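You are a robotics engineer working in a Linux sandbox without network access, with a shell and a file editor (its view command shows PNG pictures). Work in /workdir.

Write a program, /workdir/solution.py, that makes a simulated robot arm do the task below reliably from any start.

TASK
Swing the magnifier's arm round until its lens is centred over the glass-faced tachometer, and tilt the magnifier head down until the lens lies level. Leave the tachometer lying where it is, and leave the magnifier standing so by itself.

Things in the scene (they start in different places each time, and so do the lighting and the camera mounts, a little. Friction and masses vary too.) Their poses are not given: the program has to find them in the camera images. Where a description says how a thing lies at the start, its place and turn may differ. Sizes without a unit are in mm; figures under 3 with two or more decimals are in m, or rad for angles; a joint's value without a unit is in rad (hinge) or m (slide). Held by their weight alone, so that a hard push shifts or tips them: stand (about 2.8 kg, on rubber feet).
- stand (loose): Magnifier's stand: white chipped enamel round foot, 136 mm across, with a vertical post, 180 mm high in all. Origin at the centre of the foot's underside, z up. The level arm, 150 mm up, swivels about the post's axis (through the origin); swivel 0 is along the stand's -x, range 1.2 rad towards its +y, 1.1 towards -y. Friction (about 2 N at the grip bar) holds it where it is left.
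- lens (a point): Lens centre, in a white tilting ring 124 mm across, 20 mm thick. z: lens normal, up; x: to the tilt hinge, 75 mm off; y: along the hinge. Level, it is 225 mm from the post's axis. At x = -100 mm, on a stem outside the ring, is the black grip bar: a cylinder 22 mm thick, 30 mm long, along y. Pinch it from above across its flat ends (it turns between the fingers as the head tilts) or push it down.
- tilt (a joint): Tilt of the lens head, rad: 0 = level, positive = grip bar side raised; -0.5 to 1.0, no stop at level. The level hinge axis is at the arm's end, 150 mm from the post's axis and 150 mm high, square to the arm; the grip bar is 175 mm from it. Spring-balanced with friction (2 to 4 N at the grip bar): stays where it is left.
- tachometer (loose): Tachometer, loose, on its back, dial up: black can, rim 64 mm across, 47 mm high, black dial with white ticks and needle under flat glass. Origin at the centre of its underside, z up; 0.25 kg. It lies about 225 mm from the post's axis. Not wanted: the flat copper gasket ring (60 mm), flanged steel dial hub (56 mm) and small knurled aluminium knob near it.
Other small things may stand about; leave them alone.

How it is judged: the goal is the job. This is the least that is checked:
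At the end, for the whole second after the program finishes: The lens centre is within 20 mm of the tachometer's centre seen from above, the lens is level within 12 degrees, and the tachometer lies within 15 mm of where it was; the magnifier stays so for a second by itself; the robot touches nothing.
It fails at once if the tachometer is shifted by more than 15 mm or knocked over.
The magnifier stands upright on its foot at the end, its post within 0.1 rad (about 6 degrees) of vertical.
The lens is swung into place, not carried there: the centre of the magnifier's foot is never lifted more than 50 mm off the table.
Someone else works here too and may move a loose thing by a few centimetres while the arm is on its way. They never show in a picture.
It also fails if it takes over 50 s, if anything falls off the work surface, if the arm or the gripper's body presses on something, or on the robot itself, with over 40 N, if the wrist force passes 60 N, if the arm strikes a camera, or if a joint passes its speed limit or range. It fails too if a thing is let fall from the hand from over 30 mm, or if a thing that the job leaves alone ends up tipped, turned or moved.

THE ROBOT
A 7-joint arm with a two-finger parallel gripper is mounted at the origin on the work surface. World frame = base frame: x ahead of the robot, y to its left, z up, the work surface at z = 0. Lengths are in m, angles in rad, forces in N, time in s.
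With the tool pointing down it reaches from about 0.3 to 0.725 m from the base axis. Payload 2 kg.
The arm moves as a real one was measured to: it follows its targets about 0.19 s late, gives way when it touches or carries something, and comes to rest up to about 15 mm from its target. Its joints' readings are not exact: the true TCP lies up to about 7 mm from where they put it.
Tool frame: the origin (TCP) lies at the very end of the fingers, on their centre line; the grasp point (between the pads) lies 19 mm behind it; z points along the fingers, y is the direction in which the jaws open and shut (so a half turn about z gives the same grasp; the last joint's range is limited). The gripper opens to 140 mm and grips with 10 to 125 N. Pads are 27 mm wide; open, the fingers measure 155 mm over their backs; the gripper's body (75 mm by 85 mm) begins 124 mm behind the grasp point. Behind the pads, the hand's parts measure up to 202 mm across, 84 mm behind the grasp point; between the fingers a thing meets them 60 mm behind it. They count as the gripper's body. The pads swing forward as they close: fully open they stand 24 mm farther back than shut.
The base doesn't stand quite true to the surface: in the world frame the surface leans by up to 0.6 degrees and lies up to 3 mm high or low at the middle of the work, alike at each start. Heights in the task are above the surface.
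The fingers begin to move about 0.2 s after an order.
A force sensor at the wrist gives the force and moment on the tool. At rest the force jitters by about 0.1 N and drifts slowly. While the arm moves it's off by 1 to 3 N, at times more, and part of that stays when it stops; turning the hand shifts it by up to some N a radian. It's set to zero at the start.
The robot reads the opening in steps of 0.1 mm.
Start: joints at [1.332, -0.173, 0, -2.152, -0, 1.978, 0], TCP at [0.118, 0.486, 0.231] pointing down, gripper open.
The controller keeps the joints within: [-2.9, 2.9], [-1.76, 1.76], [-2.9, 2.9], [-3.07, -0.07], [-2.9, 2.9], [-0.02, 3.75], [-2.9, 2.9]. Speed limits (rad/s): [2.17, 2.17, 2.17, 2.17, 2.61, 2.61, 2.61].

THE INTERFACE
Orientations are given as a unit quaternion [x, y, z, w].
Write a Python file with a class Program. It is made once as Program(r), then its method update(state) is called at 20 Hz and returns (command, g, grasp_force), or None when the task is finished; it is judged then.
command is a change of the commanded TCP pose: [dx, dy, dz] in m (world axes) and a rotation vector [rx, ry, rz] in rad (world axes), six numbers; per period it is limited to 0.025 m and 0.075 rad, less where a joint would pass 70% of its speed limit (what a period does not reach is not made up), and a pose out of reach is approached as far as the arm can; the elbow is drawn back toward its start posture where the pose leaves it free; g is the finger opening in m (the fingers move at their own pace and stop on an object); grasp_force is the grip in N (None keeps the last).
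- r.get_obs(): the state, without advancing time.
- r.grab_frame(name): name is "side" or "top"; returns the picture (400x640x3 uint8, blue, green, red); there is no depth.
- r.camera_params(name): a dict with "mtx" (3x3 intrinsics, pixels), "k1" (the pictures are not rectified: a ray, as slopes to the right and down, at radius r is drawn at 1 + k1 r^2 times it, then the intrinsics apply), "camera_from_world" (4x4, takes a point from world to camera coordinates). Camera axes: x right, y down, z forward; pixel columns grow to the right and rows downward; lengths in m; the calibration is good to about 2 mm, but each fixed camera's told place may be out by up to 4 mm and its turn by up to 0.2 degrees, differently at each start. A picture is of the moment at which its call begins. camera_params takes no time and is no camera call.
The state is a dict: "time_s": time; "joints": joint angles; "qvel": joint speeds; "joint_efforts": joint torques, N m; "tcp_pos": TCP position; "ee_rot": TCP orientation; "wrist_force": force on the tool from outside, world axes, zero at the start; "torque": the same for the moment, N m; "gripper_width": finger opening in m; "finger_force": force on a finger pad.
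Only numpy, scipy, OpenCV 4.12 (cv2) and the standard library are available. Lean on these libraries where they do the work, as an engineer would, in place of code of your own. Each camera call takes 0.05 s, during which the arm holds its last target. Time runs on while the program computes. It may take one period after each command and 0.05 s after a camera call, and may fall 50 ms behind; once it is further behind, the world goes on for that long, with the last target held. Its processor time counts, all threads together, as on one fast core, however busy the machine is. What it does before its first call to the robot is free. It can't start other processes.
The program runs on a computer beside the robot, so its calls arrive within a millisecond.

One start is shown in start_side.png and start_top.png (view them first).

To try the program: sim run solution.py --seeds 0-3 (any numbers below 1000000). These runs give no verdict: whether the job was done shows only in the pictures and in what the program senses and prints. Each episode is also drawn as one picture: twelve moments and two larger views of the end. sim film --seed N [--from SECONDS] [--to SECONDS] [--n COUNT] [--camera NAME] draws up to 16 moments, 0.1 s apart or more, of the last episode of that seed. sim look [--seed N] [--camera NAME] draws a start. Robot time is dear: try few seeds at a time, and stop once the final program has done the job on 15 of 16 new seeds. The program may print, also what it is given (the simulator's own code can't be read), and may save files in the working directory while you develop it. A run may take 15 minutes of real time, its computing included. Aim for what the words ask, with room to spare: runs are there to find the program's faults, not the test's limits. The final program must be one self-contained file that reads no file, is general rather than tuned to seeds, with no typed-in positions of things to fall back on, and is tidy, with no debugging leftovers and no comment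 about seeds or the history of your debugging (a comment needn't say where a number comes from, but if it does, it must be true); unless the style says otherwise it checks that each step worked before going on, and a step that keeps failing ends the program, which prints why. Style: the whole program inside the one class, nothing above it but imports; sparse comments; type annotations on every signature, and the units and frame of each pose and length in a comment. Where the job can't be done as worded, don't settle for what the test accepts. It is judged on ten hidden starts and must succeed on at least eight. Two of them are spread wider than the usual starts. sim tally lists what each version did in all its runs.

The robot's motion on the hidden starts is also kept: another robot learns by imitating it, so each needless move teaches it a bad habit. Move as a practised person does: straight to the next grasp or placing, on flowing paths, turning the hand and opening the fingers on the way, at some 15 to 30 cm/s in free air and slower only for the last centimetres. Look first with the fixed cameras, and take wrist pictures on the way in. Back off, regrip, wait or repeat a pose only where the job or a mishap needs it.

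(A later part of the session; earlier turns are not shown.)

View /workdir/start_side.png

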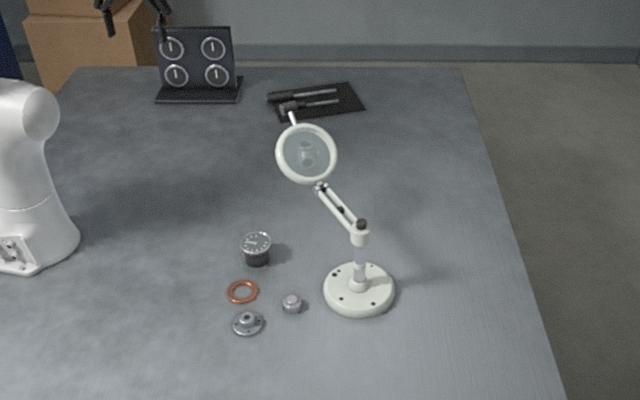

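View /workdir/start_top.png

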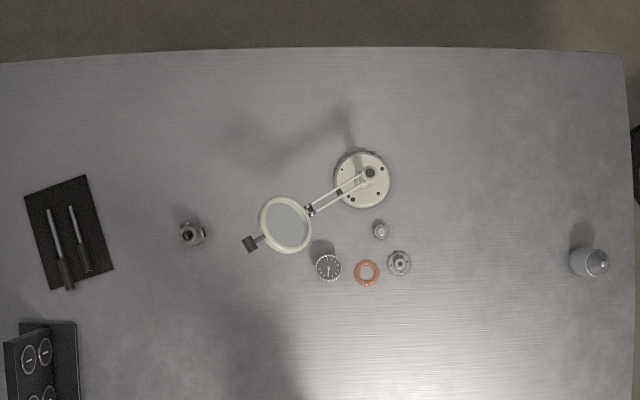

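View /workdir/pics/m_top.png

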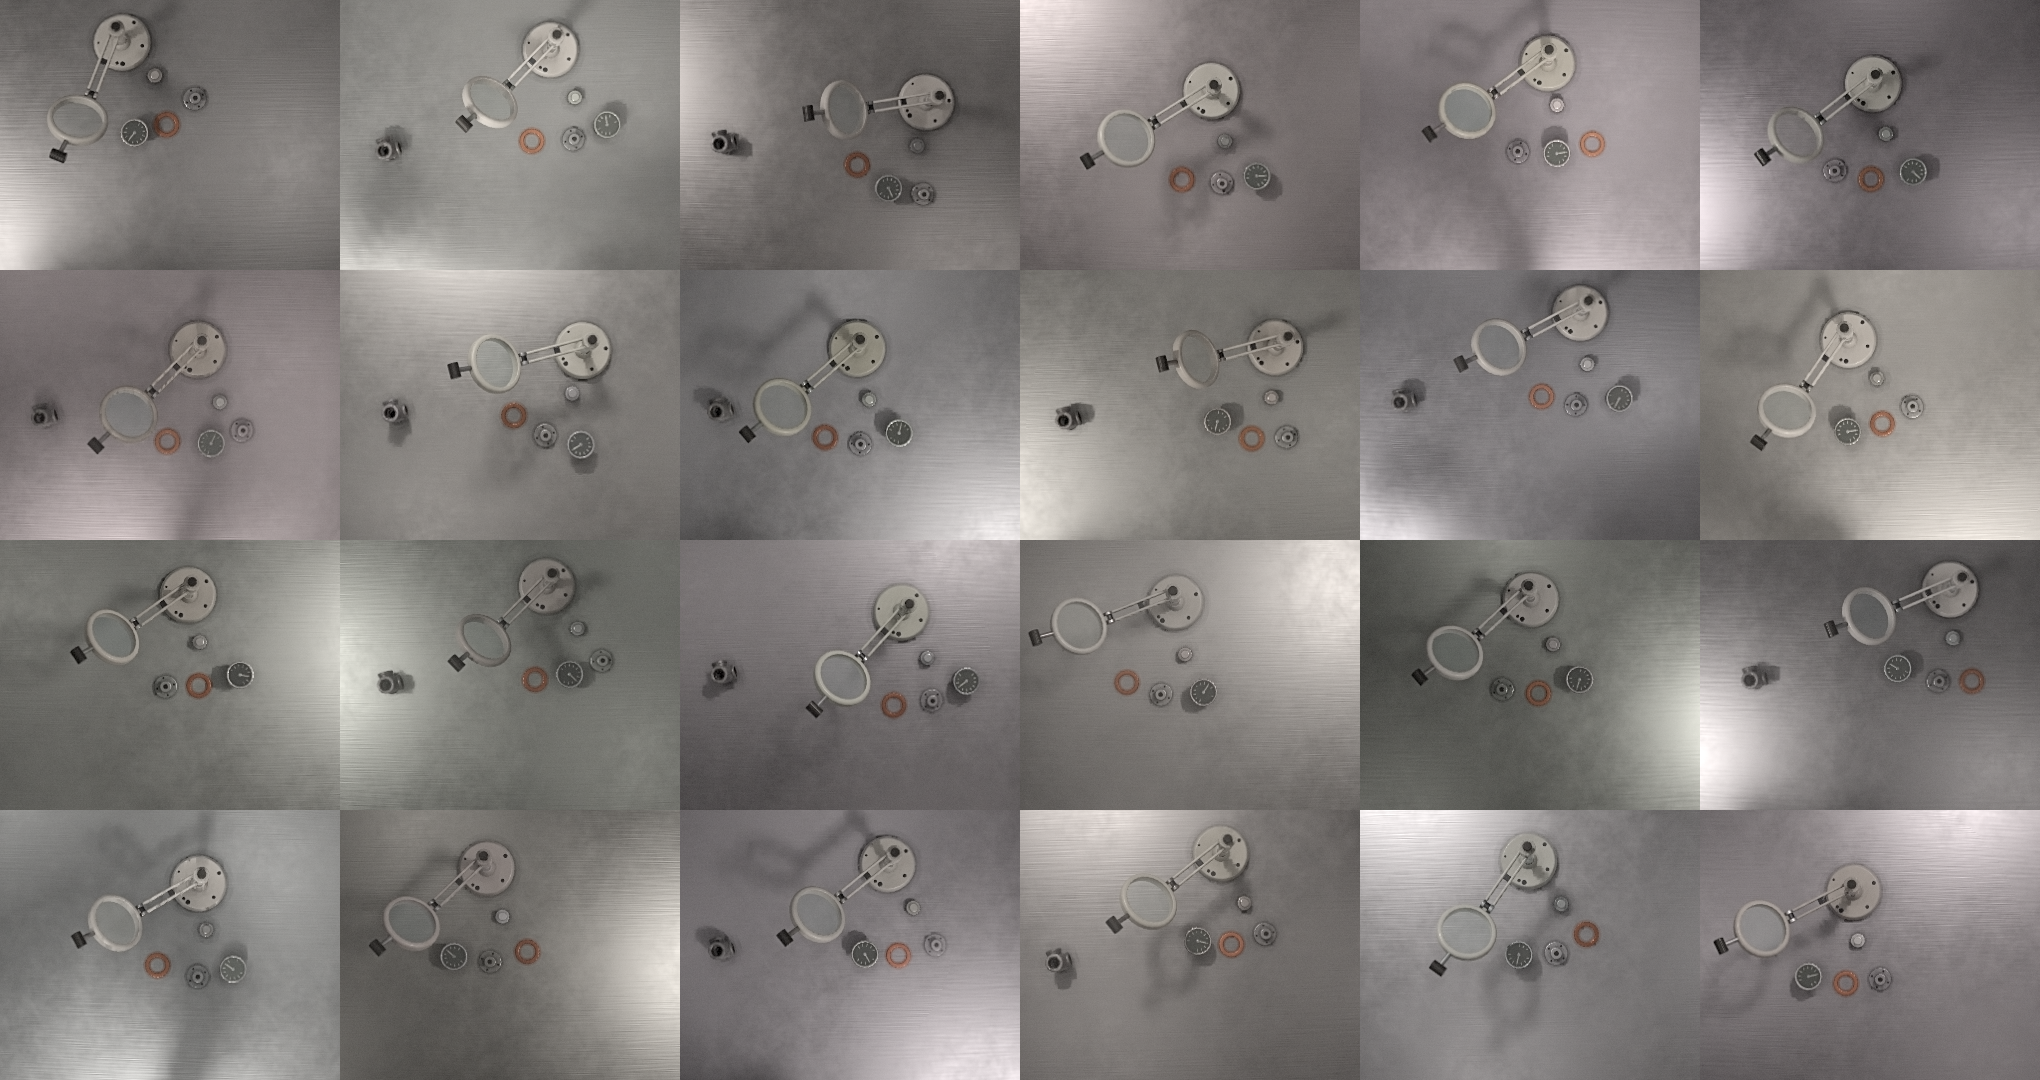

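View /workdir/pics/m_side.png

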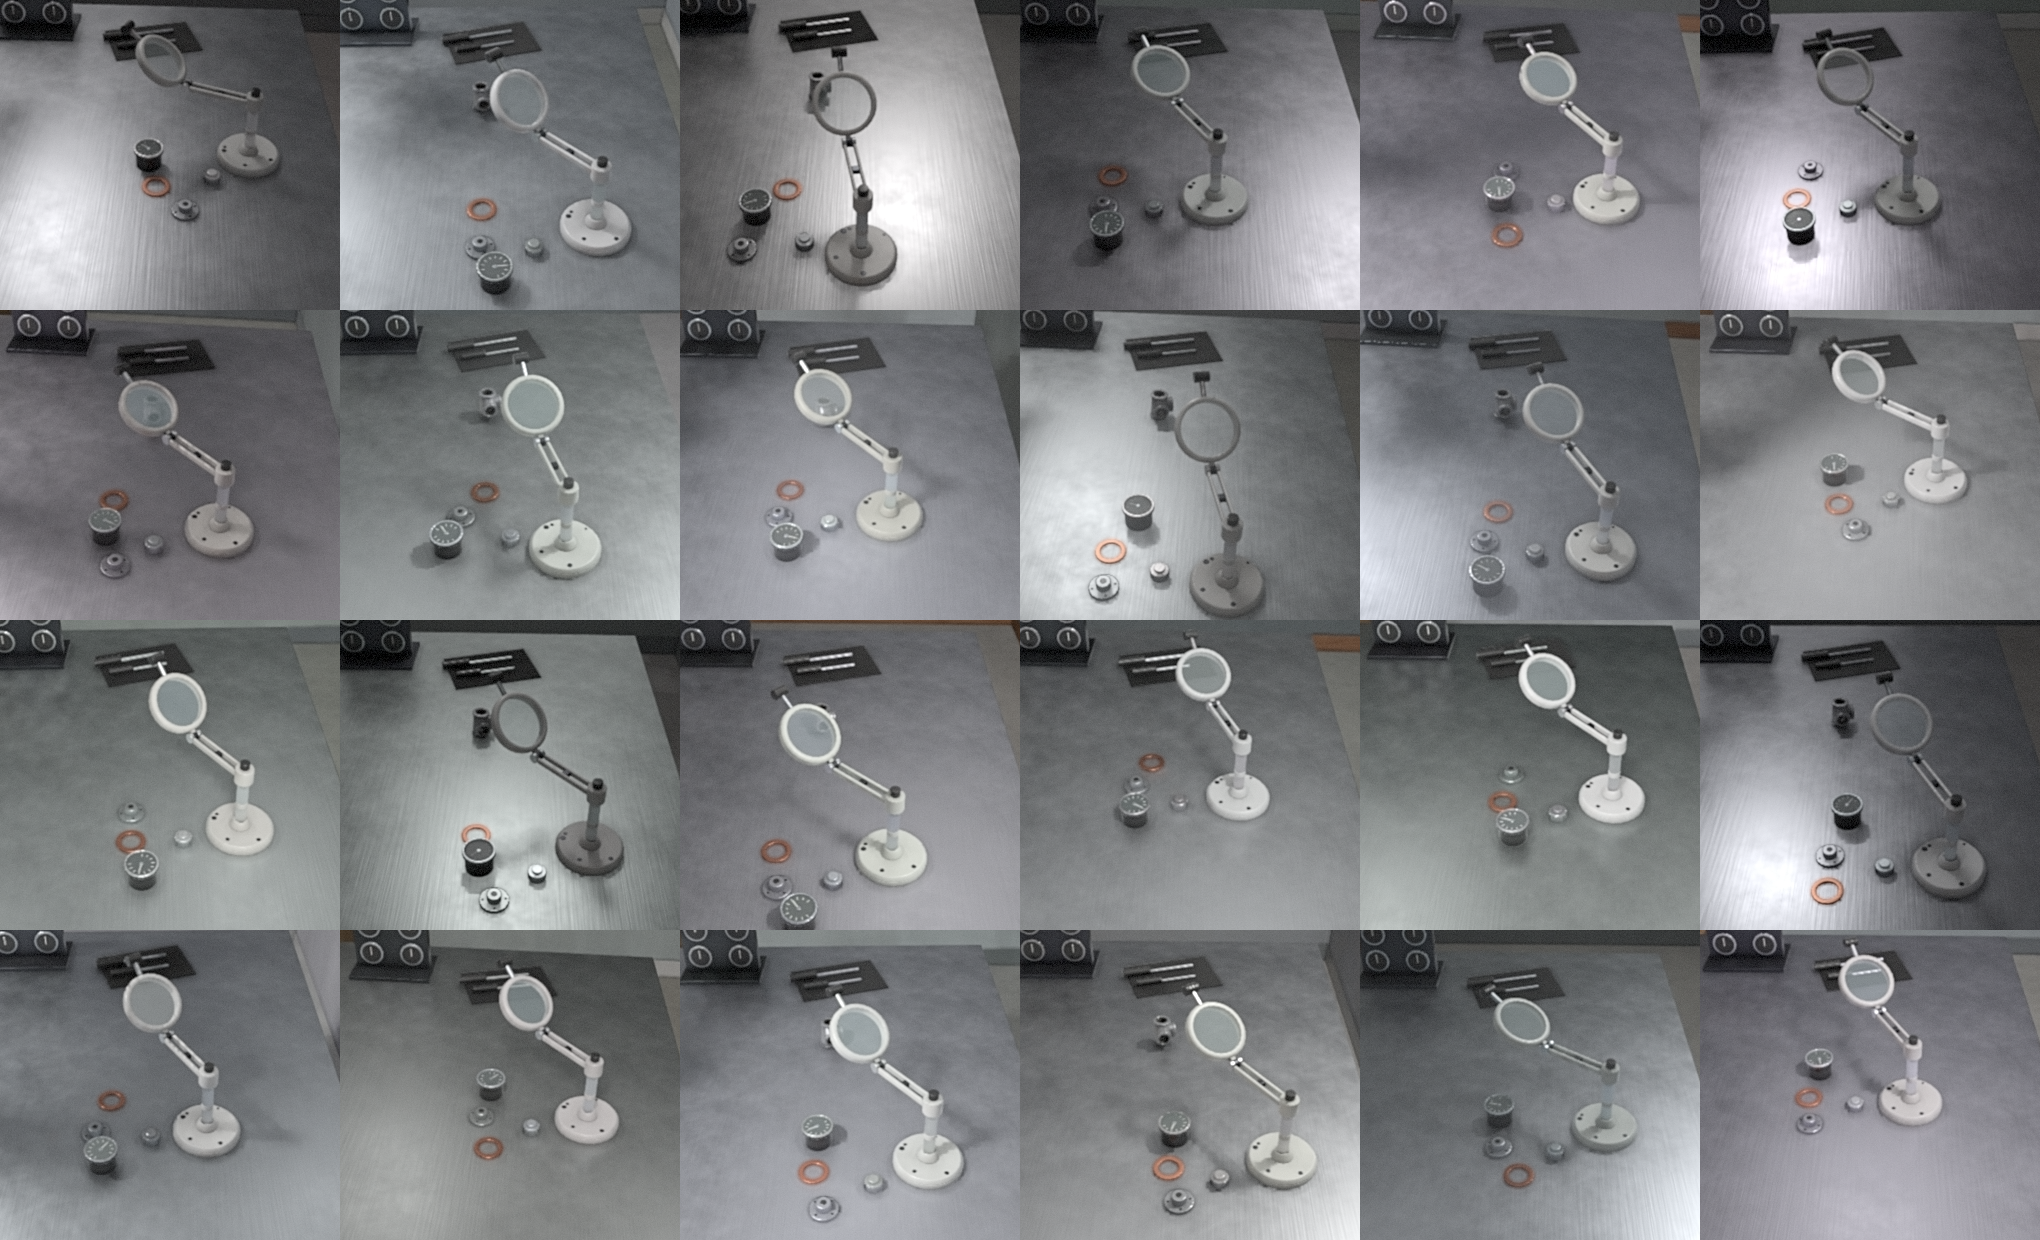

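```bash
cd /workdir; python3 - <<'E'
import pickle,cv2,numpy as np
def L(s,n): return np.mean(pickle.load(open(f'data/s{s}.pkl','rb'))[n],0).astype(np.uint8)
up=lambda a:cv2.resize(a,None,fx=4,fy=4,interpolation=cv2.INTER_CUBIC)
cv2.imwrite('pics/z1.png',np.vstack([np.hstack([up(L(7,'top')[120:300,240:440]),up(L(13,'top')[100:280,240:440])]),np.hstack([up(L(6,'top')[120:300,220:420]),up(L(9,'top')[120:300,270:470])])]))
cv2.imwrite('pics/z2.png',np.hstack([up(L(7,'side')[90:350,230:420]),up(L(9,'side')[110:370,240:430])]))
E
```

View /workdir/pics/z1.png

View /workdir/pics/z2.png

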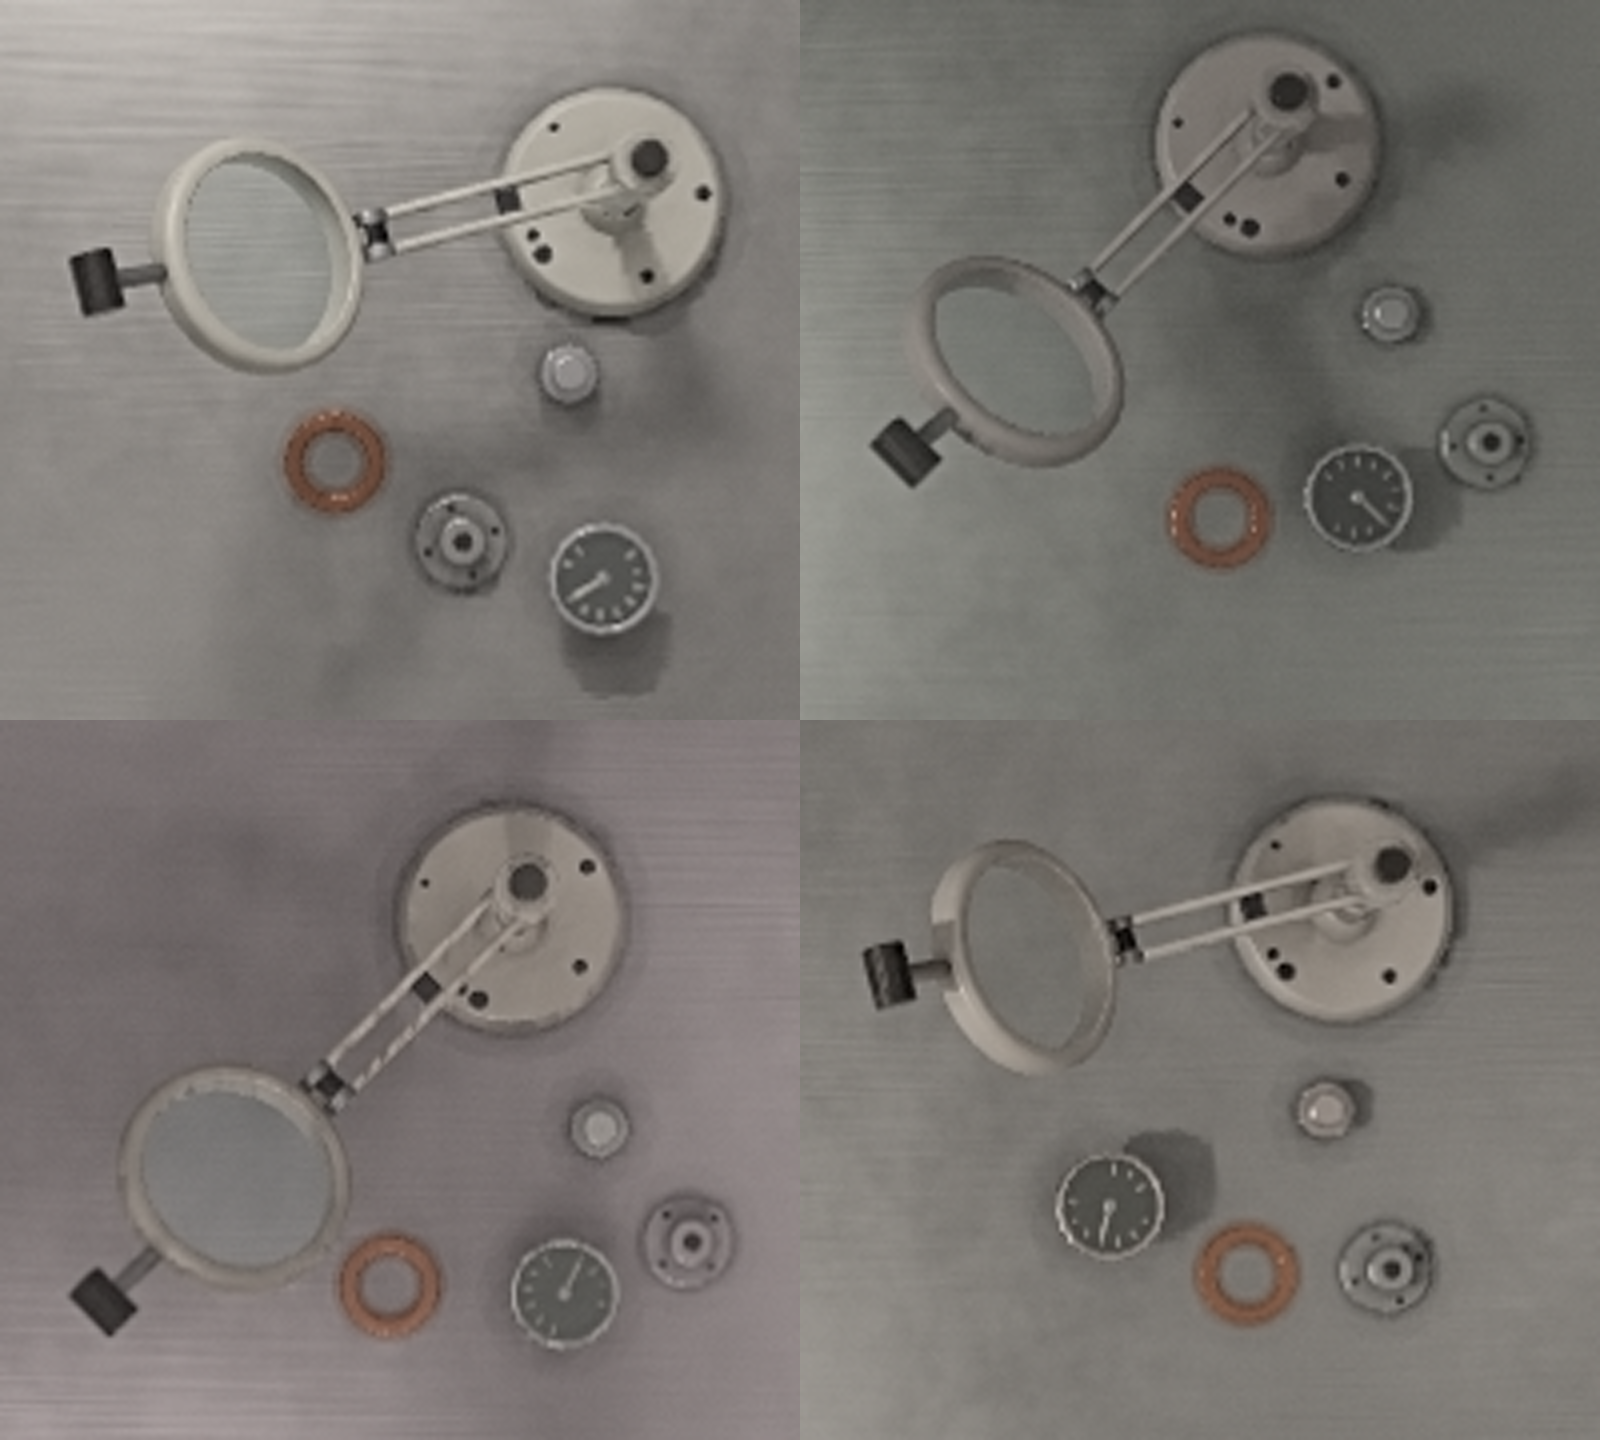

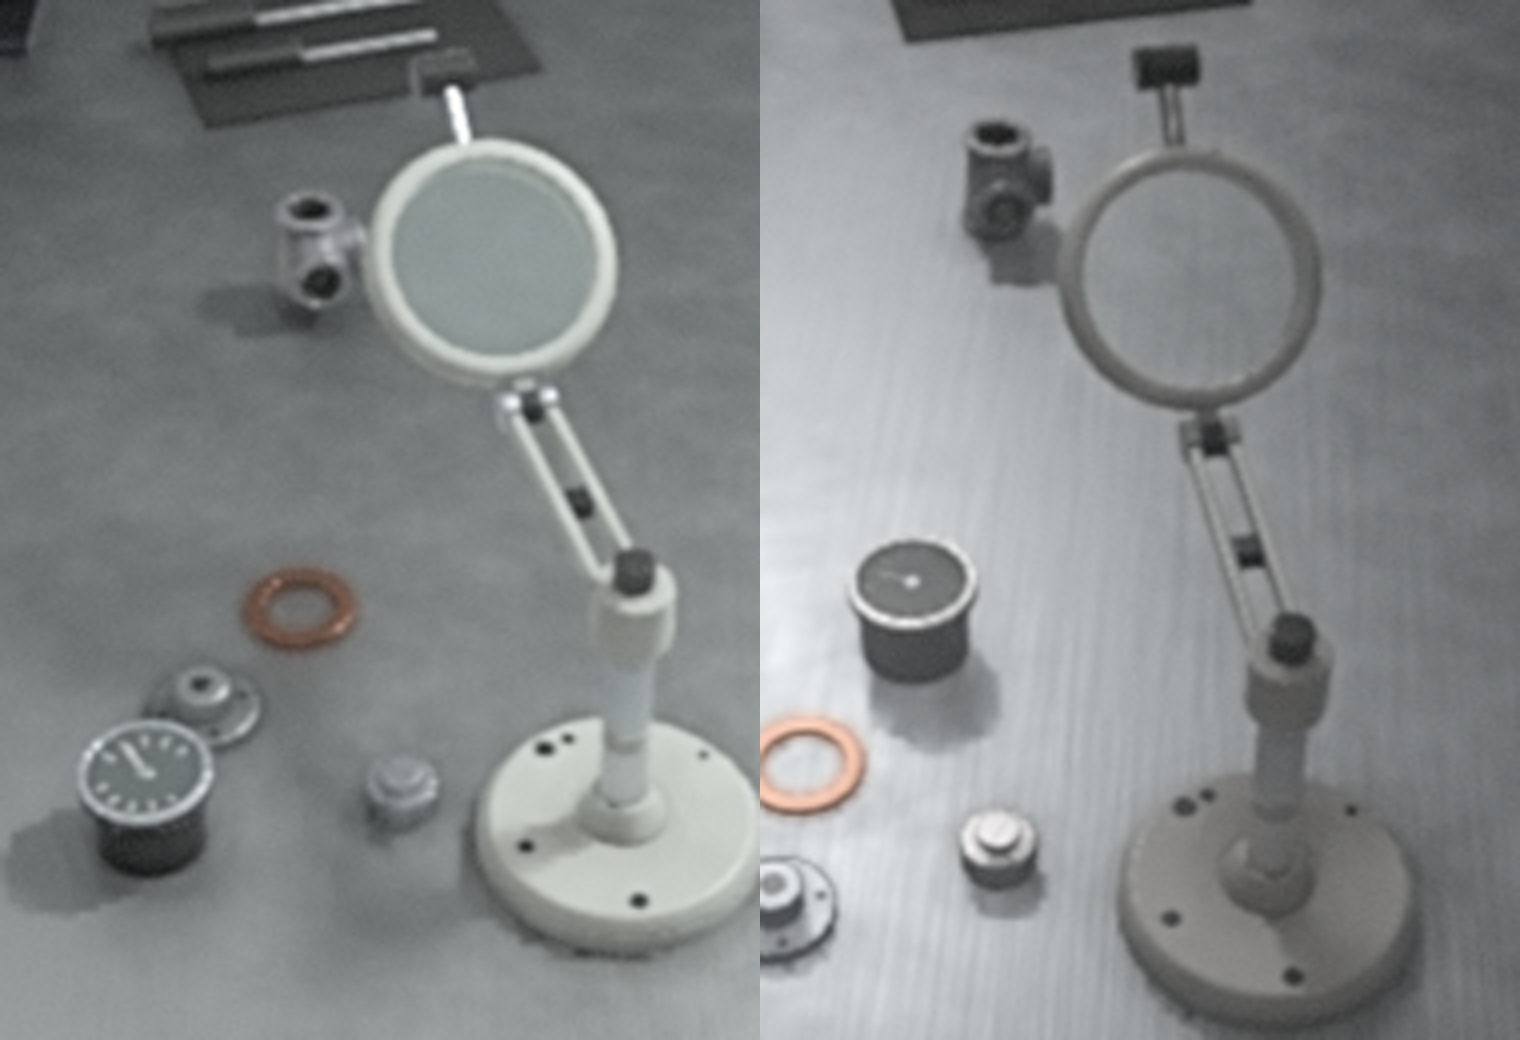

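```bash
cd /workdir; cat > t1.py <<'E'
import pickle,cv2,numpy as np
np.set_printoptions(precision=4,suppress=True,linewidth=150)
def proj(c,P):
    T=c['camera_from_world'];q=P@T[:3,:3].T+T[:3,3];s=q[...,:2]/q[...,2:]
    s=s*(1+c['k1']*(s*s).sum(-1,keepdims=True));K=c['mtx'];return s*K[0,0]+K[:2,2]
def back(c,uv,z):
    s=cv2.undistortPoints(np.float64(uv).reshape(-1,1,2),c['mtx'],np.array([c['k1'],0,0,0.]))[:,0]
    T=np.linalg.inv(c['camera_from_world']);d=np.c_[s,np.ones(len(s))]@T[:3,:3].T
    return T[:3,3]+d*((z-T[2,3])/d[:,2])[:,None]
def dog(im,s=2.):
    g=np.log(cv2.cvtColor(im,6).astype(np.float32)+10)
    return cv2.GaussianBlur(g,(0,0),s*2)-cv2.GaussianBlur(g,(0,0),s)
if __name__=='__main__':
  out=[];out2=[]
  for s in range(24):
    d=pickle.load(open(f'data/s{s}.pkl','rb'));c=d['top_p'];B=dog(d['top'][0],1.6)
    v,u=np.nonzero((B==cv2.dilate(B,np.ones((5,5))))&(B>.04));uv=np.c_[u,v]
    C=back(c,uv,.18);H=back(c,uv,.15)
    i,j=np.nonzero(abs(np.linalg.norm(C[:,None,:2]-H[None,:,:2],axis=2)-.15)<.008)
    M=(C[i]+H[j])/2;M[:,2]=.15
    S=dog(d['side'][0],1.6)
    smp=lambda I,p:cv2.remap(I,np.float32(p)[None],None,1)[0]
    sc=np.array([smp(I,proj(cc,P)) for I,cc in((B,c),(cv2.dilate(S,np.ones((5,5))),d['side_p'])) for P in(C[i],M,H[j])])
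    t=np.clip(sc,-1,.12).sum(0);k=np.argsort(-t)[:2]
    print(s,len(u),len(i),C[i[k[0]]],np.degrees(np.arctan2(*(H[j]-C[i])[k[0],1::-1])).round(),sc[:,k[0]],t[k])
    p=C[i[k[0]]];e=H[j[k[0]]]-p;e[2]=0;e/=np.linalg.norm(e);n=np.array([-e[1],e[0],0])
    a,b=np.meshgrid(np.arange(-80,350,.5),np.arange(-80,80,.5))
    P=np.array([p[0],p[1],.15])+a[...,None]*e/1e3+b[...,None]*n/1e3
    out.append(cv2.remap(d['top'][0],np.float32(proj(c,P)),None,2))
    a,b=np.meshgrid(np.arange(-80,350,.5),np.arange(200,-20,-.5))
    P=np.array([p[0],p[1],0])+a[...,None]*e/1e3+b[...,None]*np.array([0,0,1e-3])
    out2.append(cv2.remap(d['side'][0],np.float32(proj(d['side_p'],P)),None,2))
  cv2.imwrite('pics/z1.png',np.vstack([np.mean(out,0),out2[0],out2[11]]).astype(np.uint8))
E
python3 t1.py
```

View /workdir/pics/z1.png

```text
0 288 1402 [0.204  0.5208 0.18  ] 102.0 [0.4367 0.1323 0.1394 0.1683 0.1288 0.1322] [0.72 0.72]
1 413 1945 [0.3438 0.5301 0.18  ] 107.0 [0.2745 0.2919 0.1006 0.1498 0.1491 0.1211] [0.7006 0.6959]
2 330 1506 [ 0.6587 -0.193   0.18  ] 102.0 [0.3719 0.6057 0.6261 0.1225 0.6482 0.8445] [0.72 0.72]
3 311 1519 [ 0.6595 -0.0275  0.18  ] 124.0 [0.3351 0.3391 0.5254 0.1456 0.4899 0.5911] [0.72 0.72]
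4 285 1271 [ 0.7557 -0.0278  0.18  ] 128.0 [0.2606 0.2637 0.4276 0.1417 0.3801 0.4082] [0.72   0.6791]
5 301 1410 [ 0.6837 -0.0098  0.18  ] 129.0 [0.3853 0.483  0.6331 0.1657 0.5177 0.6534] [0.72 0.72]
6 323 1418 [0.2508 0.6435 0.18  ] -50.0 [0.1253 0.1845 0.2047 0.0955 0.1047 0.118 ] [0.6781 0.6741]
7 264 1221 [ 0.7046 -0.1543  0.18  ] 107.0 [0.2885 0.3509 0.5134 0.1635 0.3964 0.4209] [0.72 0.72]
8 429 2174 [ 0.697  -0.0281  0.18  ] 128.0 [0.2872 0.1701 0.1429 0.128  0.3206 0.2247] [0.72 0.72]
9 302 1253 [0.3042 0.6222 0.18  ] 119.0 [0.1751 0.2749 0.2759 0.1225 0.1455 0.2181] [0.72 0.72]
10 317 1422 [ 0.7716 -0.1275  0.18  ] 120.0 [0.3084 0.343  0.3744 0.1765 0.359  0.308 ] [0.72 0.72]
11 315 1547 [0.7252 0.0702 0.18  ] 141.0 [0.3128 0.1196 0.1534 0.1489 0.1858 0.1909] [0.7196 0.6607]
12 318 1494 [ 0.7671 -0.0495  0.18  ] 127.0 [0.3357 0.3227 0.4619 0.1577 0.3174 0.4149] [0.72   0.7092]
13 342 1547 [ 0.7813 -0.0847  0.18  ] 135.0 [0.2713 0.3393 0.3575 0.1966 0.4116 0.6022] [0.72 0.72]
14 352 1709 [ 0.6926 -0.1301  0.18  ] 133.0 [0.2357 0.2964 0.2277 0.1464 0.3604 0.1583] [0.72 0.72]
15 319 1722 [0.7359 0.0558 0.18  ] 113.0 [0.2118 0.1449 0.229  0.2179 0.4417 0.4045] [0.72 0.72]
16 330 1906 [0.3436 0.5252 0.18  ] 109.0 [0.1818 0.2155 0.1327 0.1422 0.1564 0.169 ] [0.72 0.72]
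17 302 1556 [ 0.7657 -0.1661  0.18  ] 116.0 [0.2959 0.3817 0.3892 0.1305 0.5399 0.5848] [0.72   0.6913]
18 442 2231 [ 0.7032 -0.0489  0.18  ] 123.0 [0.248  0.2119 0.4196 0.2382 0.5189 0.4766] [0.72   0.6875]
19 312 1407 [0.7554 0.0479 0.18  ] 132.0 [0.2428 0.2289 0.3954 0.1781 0.3695 0.3731] [0.72 0.72]
20 345 1686 [ 0.7468 -0.1121  0.18  ] 127.0 [0.3248 0.3559 0.5272 0.166  0.42   0.4272] [0.72   0.7167]
21 418 1809 [ 0.7929 -0.098   0.18  ] 124.0 [0.2044 0.1634 0.2718 0.1209 0.3258 0.4802] [0.72   0.6891]
22 266 1385 [0.7592 0.0126 0.18  ] 138.0 [0.2577 0.2096 0.1753 0.2443 0.1625 0.2184] [0.72 0.72]
23 275 1273 [0.6812 0.042  0.18  ] 119.0 [0.2719 0.2426 0.3015 0.1254 0.3554 0.3421] [0.72 0.72]
```

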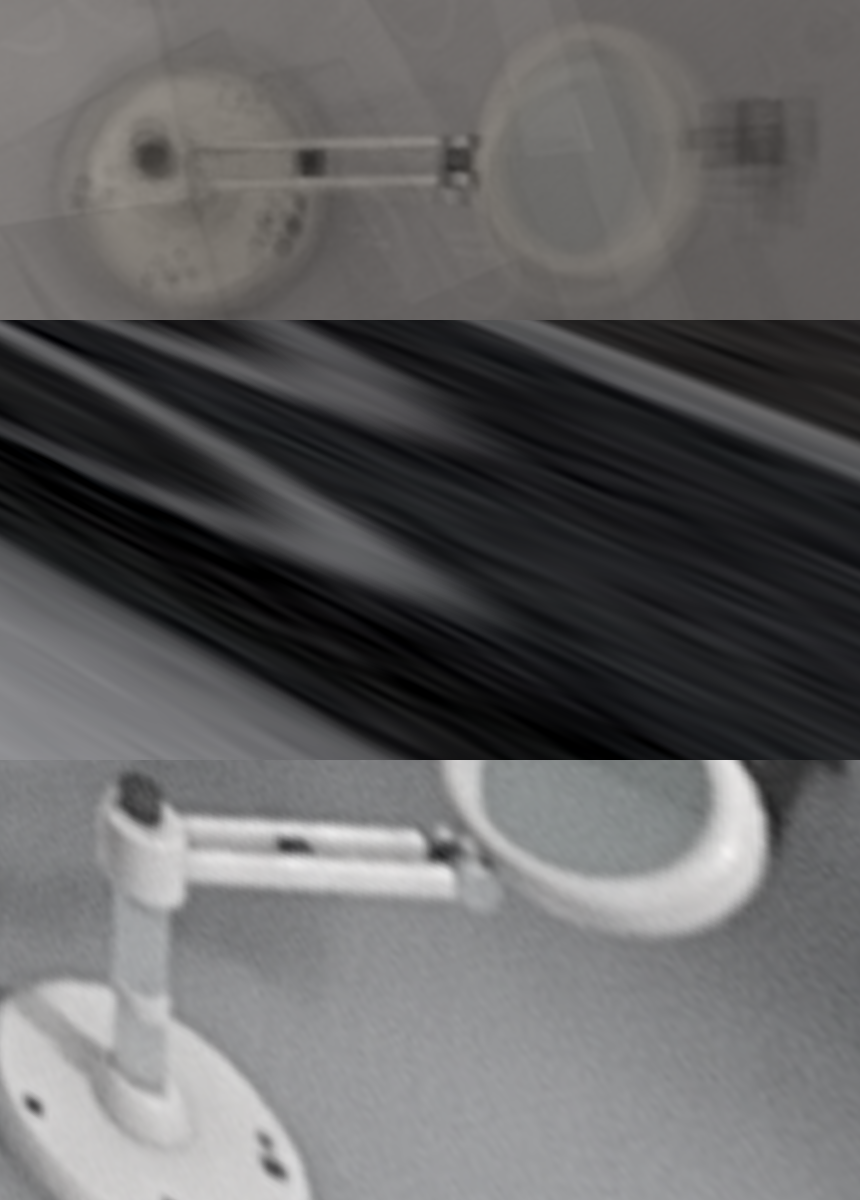

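```bash
cd /workdir; cat > vis.py <<'E'
import cv2
import numpy as np
from scipy.spatial.transform import Rotation


class Program:
    ARM, ARM_Z, LENS, BAR = 0.150, 0.150, 0.075, 0.175
    CAP_Z, DIAL_Z = 0.177, 0.047
    SH = dict(ro=.062, rh=.007, ri=.051, ih=-.007, fr=.068, fh=.007, fz=.011, br=.011, bh=.015, sp=.075)

    def __init__(self, r):
        self.r = r
        self.cams = {n: r.camera_params(n) for n in ("top", "side")}
        for cam in self.cams.values():
            cam["pose"] = np.linalg.inv(cam["camera_from_world"])

    # ---- cameras

    @staticmethod
    def project(cam: dict, points: np.ndarray) -> np.ndarray:
        """World points (m) to pixels."""
        t, k = cam["camera_from_world"], cam["mtx"]
        q = points @ t[:3, :3].T + t[:3, 3]
        s = q[..., :2] / q[..., 2:]
        s = s * (1 + cam["k1"] * (s[..., :1] ** 2 + s[..., 1:] ** 2))
        return s * np.diag(k)[:2] + k[:2, 2]

    @staticmethod
    def unproject(cam: dict, pixels: np.ndarray, z: float) -> np.ndarray:
        """Pixels to world x, y (m) at height z (m)."""
        s = cv2.undistortPoints(pixels.astype(float)[:, None], cam["mtx"], np.array([cam["k1"], 0, 0, 0]))[:, 0]
        rays = np.c_[s, np.ones(len(s))] @ cam["pose"][:3, :3].T
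        eye = cam["pose"][:3, 3]
        return eye[:2] + rays[:, :2] * (z - eye[2]) / rays[:, 2:]

    @staticmethod
    def sample(image: np.ndarray, pixels: np.ndarray) -> np.ndarray:
        return cv2.remap(image, pixels.astype(np.float32), None, cv2.INTER_LINEAR)

    @staticmethod
    def unit(v: np.ndarray) -> np.ndarray:
        return v / (np.linalg.norm(v, axis=-1, keepdims=True) + 1e-9)

    def view(self, name: str) -> dict:
        """A picture as maps of log brightness, its gradient, and small dark spots."""
        grey = cv2.cvtColor(self.r.grab_frame(name), cv2.COLOR_BGR2GRAY)
        log = cv2.log(grey.astype(np.float32) + 10)
        smooth = cv2.GaussianBlur(log, (0, 0), 0.6)
        spots = cv2.GaussianBlur(log, (0, 0), 3.6) - cv2.GaussianBlur(log, (0, 0), 1.8)
        maps = cv2.merge([cv2.Sobel(smooth, -1, 1, 0, scale=0.125), cv2.Sobel(smooth, -1, 0, 1, scale=0.125), spots])
        return {"cam": self.cams[name], "log": smooth, "spots": spots, "maps": maps, "shift": np.zeros(2)}

    # ---- magnifier

    def axes(self, pose):
        yaw, tilt = pose[..., 2:3], pose[..., 3:4]
        up = np.array([0, 0, 1.0])
        out = np.concatenate([np.cos(yaw), np.sin(yaw), 0 * yaw], -1)
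        across = np.concatenate([-np.sin(yaw), np.cos(yaw), 0 * yaw], -1)
        return out, across, np.cos(tilt) * out + np.sin(tilt) * up, np.cos(tilt) * up - np.sin(tilt) * out

    def head_point(self, pose, length):
        out, _, head, _ = self.axes(pose)
        return pose[..., :3] * [1, 1, 0] + [0, 0, self.ARM_Z] + self.ARM * out + length * head

    def outline(self, cam, centre, axis, radius, half, count):
        ray = self.unit(centre - cam["pose"][:3, 3])
        u = self.unit(np.cross(ray, axis))
        a = np.linspace(0, 2 * np.pi, count, endpoint=False)[:, None]
        normal = np.cos(a) * u[:, None] + np.sin(a) * np.cross(ray, u)[:, None]
        along = (normal * axis[:, None]).sum(-1, keepdims=True)
        radial = normal - along * axis[:, None]
        radial = radial / np.sqrt((radial ** 2).sum(-1, keepdims=True) + 0.002)
        return centre[:, None] + radius * radial + half * np.tanh(5 * along) * axis[:, None], normal

    def features(self, cam, poses):
        S=self.SH
        out, across, _, normal = self.axes(poses)
        foot = poses[:, :3] * [1, 1, 0]
        up = np.broadcast_to([0, 0, 1.0], foot.shape)
        lens = self.head_point(poses, self.LENS)
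        parts = [self.outline(cam, lens, normal, S['ro'], S['rh'], 32),
                 self.outline(cam, lens, normal, S['ri'], S['ih'], 32),
                 self.outline(cam, foot + S['fz'] * up, up, S['fr'], S['fh'], 24),
                 self.outline(cam, self.head_point(poses, self.BAR), across, S['br'], S['bh'], 4)]
        points, normals = (np.concatenate(p, 1) for p in zip(*parts))
        spots = np.stack([foot + self.CAP_Z * up, foot + self.ARM_Z * up + S['sp'] * out, self.head_point(poses, 0)], 1)
        pixels = self.project(cam, np.concatenate([points, spots.repeat(2, 1)], 1))
        normals = self.unit(normals @ cam["pose"][:3, :2])
        return pixels, np.concatenate([normals, np.tile(np.eye(2), (len(poses), 3, 1))], 1)

    EDGES = 92
    WEIGHT = np.repeat([1.0, 0.6, 0.8, 4.0, 3.0], [32, 32, 24, 4, 6])

    def response(self, view, pixels, normals):
        m = self.sample(view["maps"], pixels + view["shift"])
        nx, ny = normals[..., 0], normals[..., 1]
        edge = abs(m[..., 0] * nx + m[..., 1] * ny) - abs(m[..., 0] * ny - m[..., 1] * nx)
        edge[:, self.EDGES:] = 0.2 * m[:, self.EDGES:, 2]
        return np.maximum(edge, 0)

    def support(self, view, poses):
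        r = self.response(view, *self.features(view["cam"], poses))
        return (r / (r + 0.02)) @ self.WEIGHT / self.WEIGHT.sum()

    def refine(self, views, pose):
        x = np.concatenate([pose] + [v["shift"] for v in views])
        prior = np.diag([10, 10, 2, 2] + [0.7] * 2 * len(views))
        for reach in (4.0, 3.0, 2.0, 1.5, 1.5):
            steps = np.linspace(-reach, reach, 21)
            rows, errors = [prior], [-prior @ np.r_[np.zeros(4), x[4:]]]
            self.dbg=[]
            for i, view in enumerate(views):
                pixels, normals = self.features(view["cam"], x[:4] + 1e-4 * np.eye(5, 4, -1))
                r = self.response(view, pixels[0] + steps[:, None, None] * normals[0], normals[:1])
                best = (r * np.exp(-0.3 * (steps[:, None] / reach) ** 2)).argmax(0)
                error, peak = steps[best], r.max(0)
                w = np.sqrt(self.WEIGHT * peak / (peak + 0.02) / (1 + (2 * error / reach) ** 2)) * (abs(error) < reach)
                jac = np.zeros((len(w), len(x)))
                jac[:, :4] = ((pixels[1:] - pixels[0]) * normals[0]).sum(-1).T / 1e-4
                jac[:, 4 + 2 * i:6 + 2 * i] = normals[0]
                rows.append(jac * w[:, None])
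                errors.append(error * w)
                self.dbg.append((error,w))
            x += np.linalg.lstsq(np.vstack(rows), np.concatenate(errors), rcond=None)[0]
            for view, shift in zip(views, x[4:].reshape(-1, 2)):
                view["shift"] = shift.copy()
        return x[:4], float(np.mean([self.support(v, x[None, :4])[0] for v in views]))

    def search(self, views):
        top = views[0]
        cam, spots = top["cam"], top["spots"]
        pixels = np.argwhere((spots == cv2.dilate(spots, np.ones((5, 5)))) & (spots > 0.05))[:, ::-1]
        caps, hinges = self.unproject(cam, pixels, self.CAP_Z), self.unproject(cam, pixels, self.ARM_Z)
        i, j = np.nonzero(abs(np.linalg.norm(caps[:, None] - hinges, axis=2) - self.ARM) < 0.008)
        d = hinges[j] - caps[i]
        poses = np.c_[caps[i], np.arctan2(d[:, 1], d[:, 0]), np.zeros(len(i))]
        middle = np.c_[caps[i] + d / 2, np.full(len(i), self.ARM_Z)]
        poses = poses[self.sample(spots, self.project(cam, middle)[None])[0] > 0.04]
        self.n=len(poses)
        poses = poses[np.argsort(-self.support(top, poses))[:12]]
        tilts = np.arange(-0.5, 1.05, 0.07)
        grid = poses[:, None] + tilts[:, None] * [0, 0, 0, 1]
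        score = sum(self.support(v, grid.reshape(-1, 4)) for v in views)
        fits=[]
        for pose in grid.reshape(-1, 4)[np.argsort(-score)[:4]]:
            trial = [dict(v) for v in views]
            fits.append((*self.refine(trial, pose), trial))
        self.fits=fits
        return max(fits, key=lambda f: f[1])

    def find_dial(self, views, centre, reach):
        cell = 0.0015
        n = int(reach / cell) + 24
        offsets = np.arange(-n, n + 1) * cell
        grid = np.stack(np.broadcast_arrays(centre[0] + offsets, centre[1] + offsets[:, None], self.DIAL_Z), -1)
        radius = np.hypot(*np.mgrid[-23:24, -23:24]) * cell
        template = np.exp(-0.5 * ((radius - 0.0305) / 0.002) ** 2).astype(np.float32)
        mask = ((radius > 0.006) & (radius < 0.034)).astype(np.float32)
        scores = []
        for view in views:
            flat = self.sample(view["log"], self.project(view["cam"], grid) + view["shift"])
            ridge = np.tanh((flat - cv2.GaussianBlur(flat, (0, 0), 3)) / 0.1)
            k=(template-template[mask>0].mean())*mask
            scores.append(cv2.matchTemplate(ridge, k/ (k*template).sum(), cv2.TM_CCORR))
        return scores, grid[23:-23,23:-23,:2]
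E
cat > t2.py <<'E'
import pickle,cv2,numpy as np,time,sys
from vis import Program
cv2.setNumThreads(1)
np.set_printoptions(precision=3,suppress=True,linewidth=190)
class R:
    def __init__(s,k,i=0): s.d=pickle.load(open(f'data/s{k}.pkl','rb'));s.i=i
    def grab_frame(s,n): return s.d[n][s.i]
    def camera_params(s,n): return dict(s.d[n+'_p'])
def draw(p,v,im,pose,size=(150,110),z=3):
    px,_=p.features(v['cam'],pose[None]);px=px[0]+v['shift']
    c=((px.max(0)+px.min(0))/2-np.array(size)).astype(int)
    o=cv2.warpAffine(im,np.array([[z,0,-c[0]*z],[0,z,-c[1]*z]],float),(size[0]*2*z,size[1]*2*z),flags=2)
    for q in px: cv2.circle(o,tuple(np.int32((q-c)*z*16)),20,(0,0,255),-1,cv2.LINE_AA,4)
    return o
if __name__=='__main__':
  E=[];out=[]
  for s in range(24):
    r=R(s);p=Program(r);t=time.process_time()
    V=[p.view('top'),p.view('side')];t1=time.process_time()
    pose,sc,V=p.search(V);t2=time.process_time()
    p.refine(V,pose);E.append(p.dbg);t3=time.process_time()
    S,g=p.find_dial(V,pose[:2],.3);t4=time.process_time()
    T=S[0]+S[1];k=np.unravel_index(T.argmax(),T.shape);far=np.linalg.norm(g-g[k],axis=2)>.02
    print(s,p.n,pose,round(sc,2),V[0]['shift'].round(1),V[1]['shift'].round(1),np.array([f[0][3] for f in p.fits]),'ms',(np.diff([t,t1,t2,t3,t4])*1e3).astype(int),'dial',np.array([np.linalg.norm(g[k]-pose[:2]),S[0][k],S[1][k],T[far].max()]))
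    if s in(0,6,13): out.append(np.hstack([draw(p,V[0],r.d['top'][0],pose,(100,100),3),draw(p,V[1],r.d['side'][0],pose,(100,100),3)]))
  cv2.imwrite('pics/z1.png',np.vstack(out))
  E=np.array(E);m=(E[:,:,0]*E[:,:,1]**2).sum(0)/(E[:,:,1]**2).sum(0)
  for c in m:
    for a,b in((0,32),(32,64),(64,88),(88,92),(92,98)): print(c[a:b].round(1))
E
python3 t2.py
```

View /workdir/pics/z1.png

```text
0 186 [0.794 0.107 2.782 0.654] 0.68 [-0.2 -0.8] [-1.   0.1] [0.654 0.657 0.638 0.329] ms [26 87 14 98] dial [0.221 1.321 1.433 1.151]
1 180 [ 0.779 -0.1    2.359  0.785] 0.65 [-1.7  1.1] [0.4 1. ] [0.785 0.786 0.879 0.707] ms [15 84 13 62] dial [0.228 0.802 0.774 0.851]
2 249 [ 0.655 -0.193  1.757  0.76 ] 0.72 [-0.4 -0.5] [-0.7 -0.1] [0.76  0.76  0.83  0.664] ms [10 82 14 40] dial [0.227 1.178 1.272 0.802]
3 263 [ 0.659 -0.029  2.159  0.518] 0.67 [-0.6  0.4] [0.6 0. ] [0.511 0.518 0.556 0.45 ] ms [10 83 13 41] dial [0.23  1.039 1.15  0.671]
4 226 [ 0.753 -0.027  2.235  0.497] 0.74 [-0.4  0.1] [-0.4 -0.3] [0.497 0.513 0.356 0.538] ms [10 82 13 45] dial [0.22  1.133 0.908 0.506]
5 186 [ 0.683 -0.013  2.224  0.749] 0.67 [0.1 0.2] [-0.4 -0.7] [0.749 0.697 0.748 0.656] ms [ 9 80 13 46] dial [0.229 1.163 1.096 1.137]
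6 266 [ 0.708 -0.071  2.379  0.538] 0.63 [0.1 1. ] [ 0.7 -0.5] [0.532 0.538 0.521 0.493] ms [11 83 13 41] dial [0.224 0.981 0.975 0.591]
7 246 [ 0.703 -0.152  1.859  0.674] 0.67 [-0.1 -0.3] [-0.4 -0.8] [0.675 0.674 0.74  0.807] ms [10 84 14 47] dial [0.224 1.196 1.244 0.602]
8 369 [ 0.701 -0.03   2.314  0.575] 0.68 [-0.3 -0.1] [-0.5  0.7] [0.572 0.575 0.485 0.408] ms [ 9 87 13 41] dial [0.223 1.385 1.054 0.596]
9 189 [ 0.711 -0.213  1.809  0.799] 0.61 [-1.3 -1.5] [-2.   0.5] [0.799 0.797 0.754 0.96 ] ms [ 9 80 13 45] dial [0.234 0.788 1.233 0.902]
10 237 [ 0.769 -0.127  2.09   0.581] 0.7 [ 1.1 -0.2] [-0.6 -1.8] [0.566 0.558 0.358 0.581] ms [11 82 14 41] dial [0.228 1.129 1.185 0.547]
11 247 [0.731 0.07  2.543 0.624] 0.69 [0.5 1.2] [ 0.9 -1.2] [0.627 0.625 0.624 0.552] ms [ 9 83 13 48] dial [0.222 1.044 0.737 0.555]
12 242 [ 0.762 -0.048  2.208  0.762] 0.75 [ 0.2 -1.2] [-1.9 -1.1] [0.762 0.762 0.646 0.523] ms [12 83 13 43] dial [0.229 1.114 1.063 0.639]
13 239 [ 0.778 -0.086  2.356  0.771] 0.66 [-0.6 -0.9] [-1.5 -0.4] [0.771 0.789 0.64  0.612] ms [10 82 13 45] dial [0.223 1.144 1.512 1.255]
14 235 [ 0.699 -0.125  2.441  0.639] 0.68 [-0.9  0.4] [0.3 1.1] [0.638 0.639 0.763 0.607] ms [14 82 13 44] dial [0.228 1.061 1.146 0.579]
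15 248 [0.733 0.054 1.954 0.55 ] 0.69 [ 0.1 -0.1] [-0.1 -0.5] [0.583 0.596 0.55  0.384] ms [10 82 13 41] dial [0.225 1.056 0.46  0.528]
16 230 [0.766 0.009 2.297 0.609] 0.74 [-0.5 -0. ] [-0.2 -1.2] [0.495 0.625 0.609 0.331] ms [12 81 13 41] dial [0.229 1.137 0.717 0.636]
17 131 [ 0.766 -0.168  2.002  0.62 ] 0.74 [-0.9  0.8] [0.3 0.5] [0.624 0.62  0.623 0.545] ms [ 9 79 13 40] dial [0.229 1.066 1.46  0.98 ]
18 496 [ 0.608  0.628 -1.741  0.04 ] 0.32 [-0.9  0.2] [0.4 2.2] [ 0.04  -0.063 -0.069  0.979] ms [12 92 13 44] dial [0.072 0.163 0.668 0.83 ]
19 225 [0.76  0.047 2.337 0.73 ] 0.72 [-1.1 -0. ] [-0.4 -0.8] [0.729 0.639 0.73  0.514] ms [10 82 13 48] dial [0.224 1.167 0.777 0.774]
20 314 [ 0.751 -0.111  2.249  0.625] 0.71 [-0.1  0.4] [-0.3  0.1] [0.628 0.625 0.469 0.631] ms [13 80 11 50] dial [0.225 1.182 0.763 0.602]
21 187 [ 0.799 -0.093  2.243  0.582] 0.56 [-1.2 -1. ] [-1.   0.8] [0.582 0.582 0.414 0.564] ms [ 7 75 12 38] dial [0.219 0.777 0.584 0.661]
22 171 [0.761 0.013 2.484 0.482] 0.52 [-0.4 -0.2] [-0.5 -0.4] [0.482 0.297 0.332 0.462] ms [12 75 11 38] dial [0.219 1.145 0.818 0.608]
23 226 [0.677 0.041 2.067 0.62 ] 0.68 [ 0.3 -1.4] [-1.4 -0.5] [0.62  0.394 0.672 0.597] ms [ 11 108  18  55] dial [0.23  1.19  0.719 0.807]
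[-0.2 -0.3 -0.4 -0.3 -0.3 -0.1 -0.1 -0.1 -0.2 -0.1 -0.2 -0.4 -0.4 -0.4 -0.5 -0.3 -0.3 -0.4 -0.5 -0.6 -0.4 -0.5 -0.8 -0.6 -0.4 -0.4 -0.4 -0.6 -0.6 -0.5 -0.3 -0.2]
[ 0.2  0.1  0.1  0.2  0.2  0.2  0.2  0.2  0.2  0.2  0.2  0.2  0.2  0.2  0.1  0.1  0.2  0.1  0.  -0.2 -0.1 -0.1 -0.1 -0.1 -0.1 -0.   0.1  0.  -0.  -0.   0.2  0.3]
[-0.3 -0.2 -0.3 -0.3 -0.3 -0.3 -0.3 -0.3 -0.3 -0.3 -0.3 -0.5 -0.4 -0.4 -0.5 -0.5 -0.5 -0.6 -0.4 -0.5 -0.5 -0.4 -0.5 -0.4]
[-0.4 -0.1 -0.3 -0.2]
[ 0.   0.   0.1 -0.1  0.4 -0.5]
[-0.2 -0.5 -0.  -0.   0.2  0.1  0.   0.   0.  -0.   0.   0.1  0.1 -0.  -0.   0.1  0.2  0.   0.1  0.  -0.  -0.  -0.1 -0.1 -0.1 -0.1 -0.2 -0.3 -0.3 -0.3 -0.3 -0.3]
[-0.2 -0.2 -0.3 -0.2 -0.2 -0.2 -0.2 -0.1 -0.1 -0.1 -0.2 -0.1 -0.1 -0.  -0.   0.1  0.1  0.1  0.3 -0.1 -0.2 -0.1 -0.2 -0.3 -0.3 -0.2 -0.3 -0.3 -0.2 -0.   0.2  0. ]
[ 0.1  0.2  0.2  0.2  0.2  0.2  0.2  0.1  0.1  0.1  0.  -0.1 -0.2 -0.6 -0.7 -0.8 -0.6 -0.6  0.2 -0.6 -0.6 -0.6 -0.6 -0.3]
[ 0.  -0.3 -0.9 -0.3]
[ 0.   0.1  0.5 -0.4  0.8 -0.2]
```

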